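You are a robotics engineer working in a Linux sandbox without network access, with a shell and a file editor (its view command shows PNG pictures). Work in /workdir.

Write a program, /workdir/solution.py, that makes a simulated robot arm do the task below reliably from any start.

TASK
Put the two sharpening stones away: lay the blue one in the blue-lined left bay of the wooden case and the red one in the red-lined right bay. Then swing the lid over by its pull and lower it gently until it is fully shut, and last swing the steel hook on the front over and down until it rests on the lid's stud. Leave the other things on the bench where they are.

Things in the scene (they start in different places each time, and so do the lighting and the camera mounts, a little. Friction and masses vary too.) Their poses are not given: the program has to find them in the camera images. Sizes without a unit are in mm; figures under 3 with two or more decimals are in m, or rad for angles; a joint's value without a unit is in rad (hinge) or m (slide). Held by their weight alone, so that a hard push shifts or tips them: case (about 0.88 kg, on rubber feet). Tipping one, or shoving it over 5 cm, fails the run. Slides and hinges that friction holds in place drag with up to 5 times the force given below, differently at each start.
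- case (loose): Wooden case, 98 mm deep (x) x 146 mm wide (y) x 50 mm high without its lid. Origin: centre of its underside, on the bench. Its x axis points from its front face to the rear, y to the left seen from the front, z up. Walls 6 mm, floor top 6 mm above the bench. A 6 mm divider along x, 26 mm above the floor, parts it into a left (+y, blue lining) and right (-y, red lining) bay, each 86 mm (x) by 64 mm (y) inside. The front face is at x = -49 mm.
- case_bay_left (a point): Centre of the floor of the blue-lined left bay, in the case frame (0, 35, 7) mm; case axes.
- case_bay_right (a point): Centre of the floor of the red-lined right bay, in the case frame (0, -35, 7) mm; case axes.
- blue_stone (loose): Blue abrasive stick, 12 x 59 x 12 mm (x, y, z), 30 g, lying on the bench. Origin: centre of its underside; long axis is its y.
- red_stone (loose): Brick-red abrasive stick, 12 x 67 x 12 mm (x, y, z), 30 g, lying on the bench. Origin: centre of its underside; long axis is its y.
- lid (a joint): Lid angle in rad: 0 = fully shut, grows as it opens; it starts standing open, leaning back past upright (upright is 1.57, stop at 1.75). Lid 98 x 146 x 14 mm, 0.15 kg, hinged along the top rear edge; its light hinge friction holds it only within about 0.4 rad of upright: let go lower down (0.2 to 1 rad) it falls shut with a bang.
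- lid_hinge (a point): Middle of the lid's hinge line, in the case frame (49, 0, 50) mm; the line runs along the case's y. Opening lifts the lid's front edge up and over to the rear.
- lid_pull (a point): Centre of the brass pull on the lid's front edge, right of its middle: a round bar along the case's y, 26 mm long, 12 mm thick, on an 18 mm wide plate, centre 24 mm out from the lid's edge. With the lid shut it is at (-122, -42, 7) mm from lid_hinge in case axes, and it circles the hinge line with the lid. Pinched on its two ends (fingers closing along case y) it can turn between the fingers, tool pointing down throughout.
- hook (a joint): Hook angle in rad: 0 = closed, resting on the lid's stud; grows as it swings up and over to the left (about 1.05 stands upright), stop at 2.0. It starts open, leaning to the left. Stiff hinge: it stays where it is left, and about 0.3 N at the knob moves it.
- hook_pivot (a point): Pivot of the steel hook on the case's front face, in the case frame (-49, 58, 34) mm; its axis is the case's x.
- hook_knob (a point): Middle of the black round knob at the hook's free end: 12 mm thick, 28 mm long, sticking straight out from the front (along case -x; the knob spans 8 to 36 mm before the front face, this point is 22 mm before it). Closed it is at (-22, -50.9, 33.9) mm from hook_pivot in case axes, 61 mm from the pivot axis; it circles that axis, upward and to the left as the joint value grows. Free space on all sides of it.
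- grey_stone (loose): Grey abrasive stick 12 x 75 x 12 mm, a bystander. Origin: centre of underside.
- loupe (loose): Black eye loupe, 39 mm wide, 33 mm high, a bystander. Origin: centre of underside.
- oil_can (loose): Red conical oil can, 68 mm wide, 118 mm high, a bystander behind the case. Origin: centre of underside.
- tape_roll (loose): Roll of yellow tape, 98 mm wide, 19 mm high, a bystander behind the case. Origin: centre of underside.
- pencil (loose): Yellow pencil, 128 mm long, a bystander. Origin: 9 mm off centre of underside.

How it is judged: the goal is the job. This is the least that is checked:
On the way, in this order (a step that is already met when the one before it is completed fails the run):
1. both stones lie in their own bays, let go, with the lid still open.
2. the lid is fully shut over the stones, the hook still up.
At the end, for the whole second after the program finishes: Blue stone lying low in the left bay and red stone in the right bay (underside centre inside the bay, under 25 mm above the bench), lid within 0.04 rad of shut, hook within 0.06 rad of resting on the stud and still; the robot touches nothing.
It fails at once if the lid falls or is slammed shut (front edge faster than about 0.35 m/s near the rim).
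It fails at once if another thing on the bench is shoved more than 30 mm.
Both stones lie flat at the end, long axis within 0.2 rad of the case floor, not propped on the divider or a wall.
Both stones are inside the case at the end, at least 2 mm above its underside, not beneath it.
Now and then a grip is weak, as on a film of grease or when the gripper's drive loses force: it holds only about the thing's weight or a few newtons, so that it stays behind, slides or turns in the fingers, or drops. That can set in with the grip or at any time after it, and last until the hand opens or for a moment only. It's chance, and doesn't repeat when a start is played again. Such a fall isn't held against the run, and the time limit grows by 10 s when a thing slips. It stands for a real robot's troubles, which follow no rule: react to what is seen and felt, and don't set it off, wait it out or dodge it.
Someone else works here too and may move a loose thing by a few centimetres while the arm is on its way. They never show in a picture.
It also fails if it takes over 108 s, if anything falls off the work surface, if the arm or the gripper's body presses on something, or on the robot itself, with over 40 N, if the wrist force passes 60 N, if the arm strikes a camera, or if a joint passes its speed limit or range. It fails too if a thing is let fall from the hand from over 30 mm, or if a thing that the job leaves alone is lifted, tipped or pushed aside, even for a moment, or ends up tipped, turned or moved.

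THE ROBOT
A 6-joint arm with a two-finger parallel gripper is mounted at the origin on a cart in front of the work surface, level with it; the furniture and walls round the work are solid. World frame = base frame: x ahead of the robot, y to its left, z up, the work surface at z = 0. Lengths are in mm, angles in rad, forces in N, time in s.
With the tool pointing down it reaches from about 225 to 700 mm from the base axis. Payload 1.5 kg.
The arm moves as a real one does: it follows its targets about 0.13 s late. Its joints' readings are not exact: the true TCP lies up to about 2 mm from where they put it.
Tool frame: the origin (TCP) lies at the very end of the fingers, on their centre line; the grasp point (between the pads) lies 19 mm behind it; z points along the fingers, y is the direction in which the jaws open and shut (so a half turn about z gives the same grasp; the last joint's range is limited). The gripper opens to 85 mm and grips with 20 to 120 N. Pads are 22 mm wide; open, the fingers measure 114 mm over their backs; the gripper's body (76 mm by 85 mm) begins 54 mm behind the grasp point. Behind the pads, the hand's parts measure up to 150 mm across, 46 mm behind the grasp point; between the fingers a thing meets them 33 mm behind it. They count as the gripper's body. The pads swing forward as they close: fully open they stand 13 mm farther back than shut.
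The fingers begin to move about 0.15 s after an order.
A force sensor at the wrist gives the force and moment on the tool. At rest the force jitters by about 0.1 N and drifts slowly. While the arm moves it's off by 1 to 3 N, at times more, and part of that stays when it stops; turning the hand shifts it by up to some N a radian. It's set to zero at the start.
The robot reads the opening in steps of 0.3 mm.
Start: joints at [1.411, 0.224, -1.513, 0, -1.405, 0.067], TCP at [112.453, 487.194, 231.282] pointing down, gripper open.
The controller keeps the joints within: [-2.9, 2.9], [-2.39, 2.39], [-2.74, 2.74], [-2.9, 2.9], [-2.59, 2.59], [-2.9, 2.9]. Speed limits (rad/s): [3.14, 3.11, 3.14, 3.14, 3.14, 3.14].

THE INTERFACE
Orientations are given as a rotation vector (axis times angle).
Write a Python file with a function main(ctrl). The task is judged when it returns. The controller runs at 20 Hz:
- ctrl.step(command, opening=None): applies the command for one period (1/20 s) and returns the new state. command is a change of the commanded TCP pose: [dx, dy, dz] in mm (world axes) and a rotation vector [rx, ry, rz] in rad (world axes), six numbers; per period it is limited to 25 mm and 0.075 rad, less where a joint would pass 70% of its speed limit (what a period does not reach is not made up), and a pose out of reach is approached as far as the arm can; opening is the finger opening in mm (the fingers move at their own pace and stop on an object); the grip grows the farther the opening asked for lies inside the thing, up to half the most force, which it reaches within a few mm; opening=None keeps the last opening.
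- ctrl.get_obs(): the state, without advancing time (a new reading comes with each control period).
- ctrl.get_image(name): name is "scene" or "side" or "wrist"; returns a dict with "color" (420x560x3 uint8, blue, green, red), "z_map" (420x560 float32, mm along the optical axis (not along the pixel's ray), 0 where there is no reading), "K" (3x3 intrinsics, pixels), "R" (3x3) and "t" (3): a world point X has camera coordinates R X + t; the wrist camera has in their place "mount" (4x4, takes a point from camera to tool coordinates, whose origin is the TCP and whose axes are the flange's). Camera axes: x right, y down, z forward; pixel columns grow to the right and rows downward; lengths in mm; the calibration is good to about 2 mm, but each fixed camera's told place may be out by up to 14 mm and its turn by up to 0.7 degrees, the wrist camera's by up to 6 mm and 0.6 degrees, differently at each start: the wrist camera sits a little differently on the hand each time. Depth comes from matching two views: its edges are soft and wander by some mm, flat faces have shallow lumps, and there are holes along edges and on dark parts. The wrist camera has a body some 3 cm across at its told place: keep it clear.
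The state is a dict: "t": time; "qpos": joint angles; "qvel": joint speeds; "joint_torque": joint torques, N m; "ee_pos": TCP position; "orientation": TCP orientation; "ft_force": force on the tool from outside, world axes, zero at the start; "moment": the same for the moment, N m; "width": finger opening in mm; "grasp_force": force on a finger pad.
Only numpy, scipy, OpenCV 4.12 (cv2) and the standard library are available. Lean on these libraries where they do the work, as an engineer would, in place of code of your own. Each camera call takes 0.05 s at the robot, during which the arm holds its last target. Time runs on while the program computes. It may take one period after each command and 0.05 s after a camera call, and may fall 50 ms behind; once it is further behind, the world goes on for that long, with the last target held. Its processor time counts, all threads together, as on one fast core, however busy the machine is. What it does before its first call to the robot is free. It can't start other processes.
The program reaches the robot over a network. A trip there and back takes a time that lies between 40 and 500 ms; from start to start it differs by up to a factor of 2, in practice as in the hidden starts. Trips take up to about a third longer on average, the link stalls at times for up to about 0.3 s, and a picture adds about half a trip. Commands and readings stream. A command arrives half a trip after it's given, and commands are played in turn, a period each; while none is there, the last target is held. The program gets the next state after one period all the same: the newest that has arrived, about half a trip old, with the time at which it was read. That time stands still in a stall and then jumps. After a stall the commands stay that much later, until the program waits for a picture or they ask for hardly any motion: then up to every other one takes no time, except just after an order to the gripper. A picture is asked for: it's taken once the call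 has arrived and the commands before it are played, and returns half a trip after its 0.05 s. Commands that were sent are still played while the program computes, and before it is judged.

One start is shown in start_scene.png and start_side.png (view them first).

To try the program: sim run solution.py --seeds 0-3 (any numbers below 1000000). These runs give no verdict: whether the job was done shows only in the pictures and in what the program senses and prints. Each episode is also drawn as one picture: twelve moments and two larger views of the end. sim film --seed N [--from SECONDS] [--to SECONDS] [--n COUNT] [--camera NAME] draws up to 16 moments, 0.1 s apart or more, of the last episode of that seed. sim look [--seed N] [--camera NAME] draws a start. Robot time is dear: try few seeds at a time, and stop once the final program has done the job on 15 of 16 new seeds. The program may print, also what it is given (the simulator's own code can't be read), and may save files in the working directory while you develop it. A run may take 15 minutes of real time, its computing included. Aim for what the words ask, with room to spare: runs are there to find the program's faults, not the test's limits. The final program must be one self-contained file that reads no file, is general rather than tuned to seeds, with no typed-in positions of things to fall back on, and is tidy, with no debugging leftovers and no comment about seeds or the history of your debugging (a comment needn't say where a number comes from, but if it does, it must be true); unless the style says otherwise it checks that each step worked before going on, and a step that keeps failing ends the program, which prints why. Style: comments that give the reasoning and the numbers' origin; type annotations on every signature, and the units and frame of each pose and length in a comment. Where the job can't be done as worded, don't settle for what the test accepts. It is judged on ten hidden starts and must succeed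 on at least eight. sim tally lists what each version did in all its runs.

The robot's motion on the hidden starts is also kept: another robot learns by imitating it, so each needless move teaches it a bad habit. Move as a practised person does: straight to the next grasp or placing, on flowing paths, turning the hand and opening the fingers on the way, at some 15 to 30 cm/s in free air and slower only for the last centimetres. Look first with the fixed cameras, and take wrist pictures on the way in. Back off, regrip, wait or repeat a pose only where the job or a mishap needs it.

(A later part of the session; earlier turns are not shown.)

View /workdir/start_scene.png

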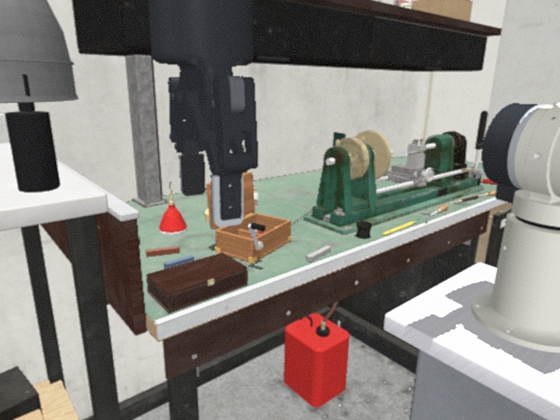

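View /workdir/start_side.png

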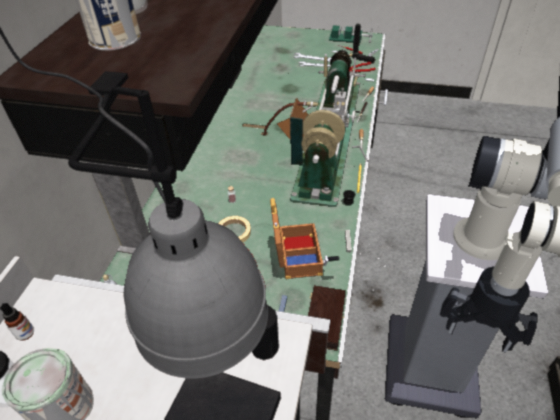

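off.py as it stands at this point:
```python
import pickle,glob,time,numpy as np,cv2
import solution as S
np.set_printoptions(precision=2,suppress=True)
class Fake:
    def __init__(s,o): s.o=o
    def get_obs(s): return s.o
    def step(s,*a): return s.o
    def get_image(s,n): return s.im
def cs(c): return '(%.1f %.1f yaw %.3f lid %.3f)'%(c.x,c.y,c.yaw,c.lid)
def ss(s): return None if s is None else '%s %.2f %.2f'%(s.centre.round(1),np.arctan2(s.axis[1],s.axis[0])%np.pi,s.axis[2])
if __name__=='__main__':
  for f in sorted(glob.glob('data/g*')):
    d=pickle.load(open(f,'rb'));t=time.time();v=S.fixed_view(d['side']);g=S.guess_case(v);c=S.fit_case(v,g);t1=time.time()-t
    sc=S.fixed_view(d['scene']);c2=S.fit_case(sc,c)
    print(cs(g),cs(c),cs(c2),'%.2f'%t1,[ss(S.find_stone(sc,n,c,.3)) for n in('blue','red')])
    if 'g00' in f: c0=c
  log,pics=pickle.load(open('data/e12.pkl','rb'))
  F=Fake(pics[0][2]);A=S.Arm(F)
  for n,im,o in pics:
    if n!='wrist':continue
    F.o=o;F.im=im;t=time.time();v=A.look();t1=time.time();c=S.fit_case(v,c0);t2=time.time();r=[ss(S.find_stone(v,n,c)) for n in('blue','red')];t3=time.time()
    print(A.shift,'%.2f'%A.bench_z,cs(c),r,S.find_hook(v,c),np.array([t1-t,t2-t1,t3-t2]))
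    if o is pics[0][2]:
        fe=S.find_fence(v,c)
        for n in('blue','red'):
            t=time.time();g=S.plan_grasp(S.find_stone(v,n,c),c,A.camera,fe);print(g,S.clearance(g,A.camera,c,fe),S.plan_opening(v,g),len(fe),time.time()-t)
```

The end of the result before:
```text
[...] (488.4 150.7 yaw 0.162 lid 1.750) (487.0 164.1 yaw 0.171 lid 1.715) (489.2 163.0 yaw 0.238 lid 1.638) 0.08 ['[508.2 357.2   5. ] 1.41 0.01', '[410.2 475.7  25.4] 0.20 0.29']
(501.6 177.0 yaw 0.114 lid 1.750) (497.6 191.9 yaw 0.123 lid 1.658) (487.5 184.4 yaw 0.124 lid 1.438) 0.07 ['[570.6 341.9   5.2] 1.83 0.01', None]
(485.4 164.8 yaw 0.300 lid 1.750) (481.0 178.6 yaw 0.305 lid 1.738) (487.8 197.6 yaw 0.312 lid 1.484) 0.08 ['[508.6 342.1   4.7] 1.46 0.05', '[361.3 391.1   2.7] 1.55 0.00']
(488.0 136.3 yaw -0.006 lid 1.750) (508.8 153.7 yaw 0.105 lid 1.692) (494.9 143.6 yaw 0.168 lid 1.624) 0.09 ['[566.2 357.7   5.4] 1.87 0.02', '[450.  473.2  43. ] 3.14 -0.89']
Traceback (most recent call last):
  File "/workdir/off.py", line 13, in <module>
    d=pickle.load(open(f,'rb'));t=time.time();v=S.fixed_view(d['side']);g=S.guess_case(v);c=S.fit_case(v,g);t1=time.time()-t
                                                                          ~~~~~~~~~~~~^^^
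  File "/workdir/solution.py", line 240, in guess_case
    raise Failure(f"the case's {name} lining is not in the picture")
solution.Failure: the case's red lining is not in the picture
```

```bash
cd /workdir; cat > m5.py <<'E'
from off import *
T=[]
def ov(v,col):
    o=col//3
    o[v.wood]=(0,140,255);o[v.lining['blue']]=(255,0,0);o[v.lining['red']]=(0,0,255);o[v.stone['blue']]=(255,255,0);o[v.stone['red']]=(255,0,255);return o
for f in sorted(glob.glob('data/g*')):
    d=pickle.load(open(f,'rb'));r=[]
    for n,(y,x) in(('scene',(205,130)),('side',(195,255))):
        v=S.fixed_view(d[n]);c=d[n]['color'];r.append(np.vstack([c[y:y+90,x:x+100],ov(v,c)[y:y+90,x:x+100]]))
        P=v.points;h=cv2.cvtColor(cv2.GaussianBlur(c,(3,3),0),cv2.COLOR_BGR2HSV).astype(int);h[...,0]=(h[...,0]+30)%180-30
        if n=='scene':
            m=v.valid&(abs(P[...,0]-540)<60)&(abs(P[...,1]-345)<40)&(P[...,2]<16)&(P[...,2]>4)&(h[...,0]<20)
            b=v.valid&(abs(P[...,0]-390)<45)&(abs(P[...,1]-345)<60)&(P[...,2]<45)&(P[...,2]>8)&(h[...,0]<20)
            g=v.valid&(abs(P[...,0]-620)<30)&(abs(P[...,1]-250)<40)&(abs(P[...,2])<3)
            print('stone',m.sum(),np.percentile(h[m],[10,50,90],axis=0).T.astype(int).tolist(),'box',np.percentile(h[b],[10,50,90],axis=0).T.astype(int).tolist(),'bench',np.median(c[g],axis=0))
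    T.append(cv2.resize(np.hstack(r),None,fx=2.3,fy=2.3,interpolation=cv2.INTER_NEAREST))
cv2.imwrite('pics/w.png',np.vstack([np.hstack(T[i:i+4]) for i in range(0,12,4)]))
E
python3 m5.py
```

View /workdir/pics/w.png

```text
stone 219 [[6, 7, 12], [58, 97, 112], [97, 129, 170]] box [[8, 9, 12], [50, 86, 95], [56, 81, 87]] bench [152. 170. 153.]
stone 203 [[6, 6, 12], [58, 105, 139], [102, 149, 170]] box [[6, 8, 9], [83, 109, 124], [43, 71, 78]] bench [145. 163. 147.]
stone 154 [[6, 7, 10], [67, 93, 112], [100, 157, 189]] box [[6, 8, 9], [76, 105, 120], [44, 81, 88]] bench [163. 183. 164.]
stone 168 [[7, 8, 13], [70, 104, 130], [105, 153, 179]] box [[7, 8, 9], [87, 114, 128], [47, 76, 83]] bench [146. 171. 157.]
stone 243 [[7, 8, 13], [64, 104, 126], [88, 125, 177]] box [[8, 9, 12], [68, 99, 111], [48, 76, 83]] bench [147. 168. 153.]
stone 132 [[6, 7, 11], [65, 112, 144], [84, 135, 223]] box [[6, 8, 9], [82, 108, 122], [41, 86, 94]] bench [188. 215. 198.]
stone 161 [[6, 6, 10], [69, 108, 142], [85, 128, 173]] box [[6, 8, 9], [68, 101, 113], [50, 74, 82]] bench [150.  166.5 151. ]
stone 135 [[7, 8, 13], [58, 89, 105], [113, 206, 225]] box [[8, 9, 12], [57, 97, 107], [58, 99, 107]] bench [196. 221. 201.]
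stone 209 [[6, 7, 12], [71, 115, 134], [97, 126, 178]] box [[8, 9, 11], [75, 104, 113], [54, 79, 85]] bench [146. 169. 158.]
stone 150 [[7, 8, 13], [64, 97, 113], [136, 180, 199]] box [[8, 9, 11], [61, 87, 94], [81, 101, 109]] bench [169. 193. 179.]
stone 151 [[6, 6, 10], [72, 123, 141], [102, 117, 154]] box [[6, 7, 9], [85, 110, 124], [48, 68, 74]] bench [134. 150. 137.]
stone 195 [[6, 6, 10], [64, 116, 145], [77, 106, 167]] box [[5, 7, 9], [83, 114, 131], [34, 69, 77]] bench [150. 167. 150.]
```

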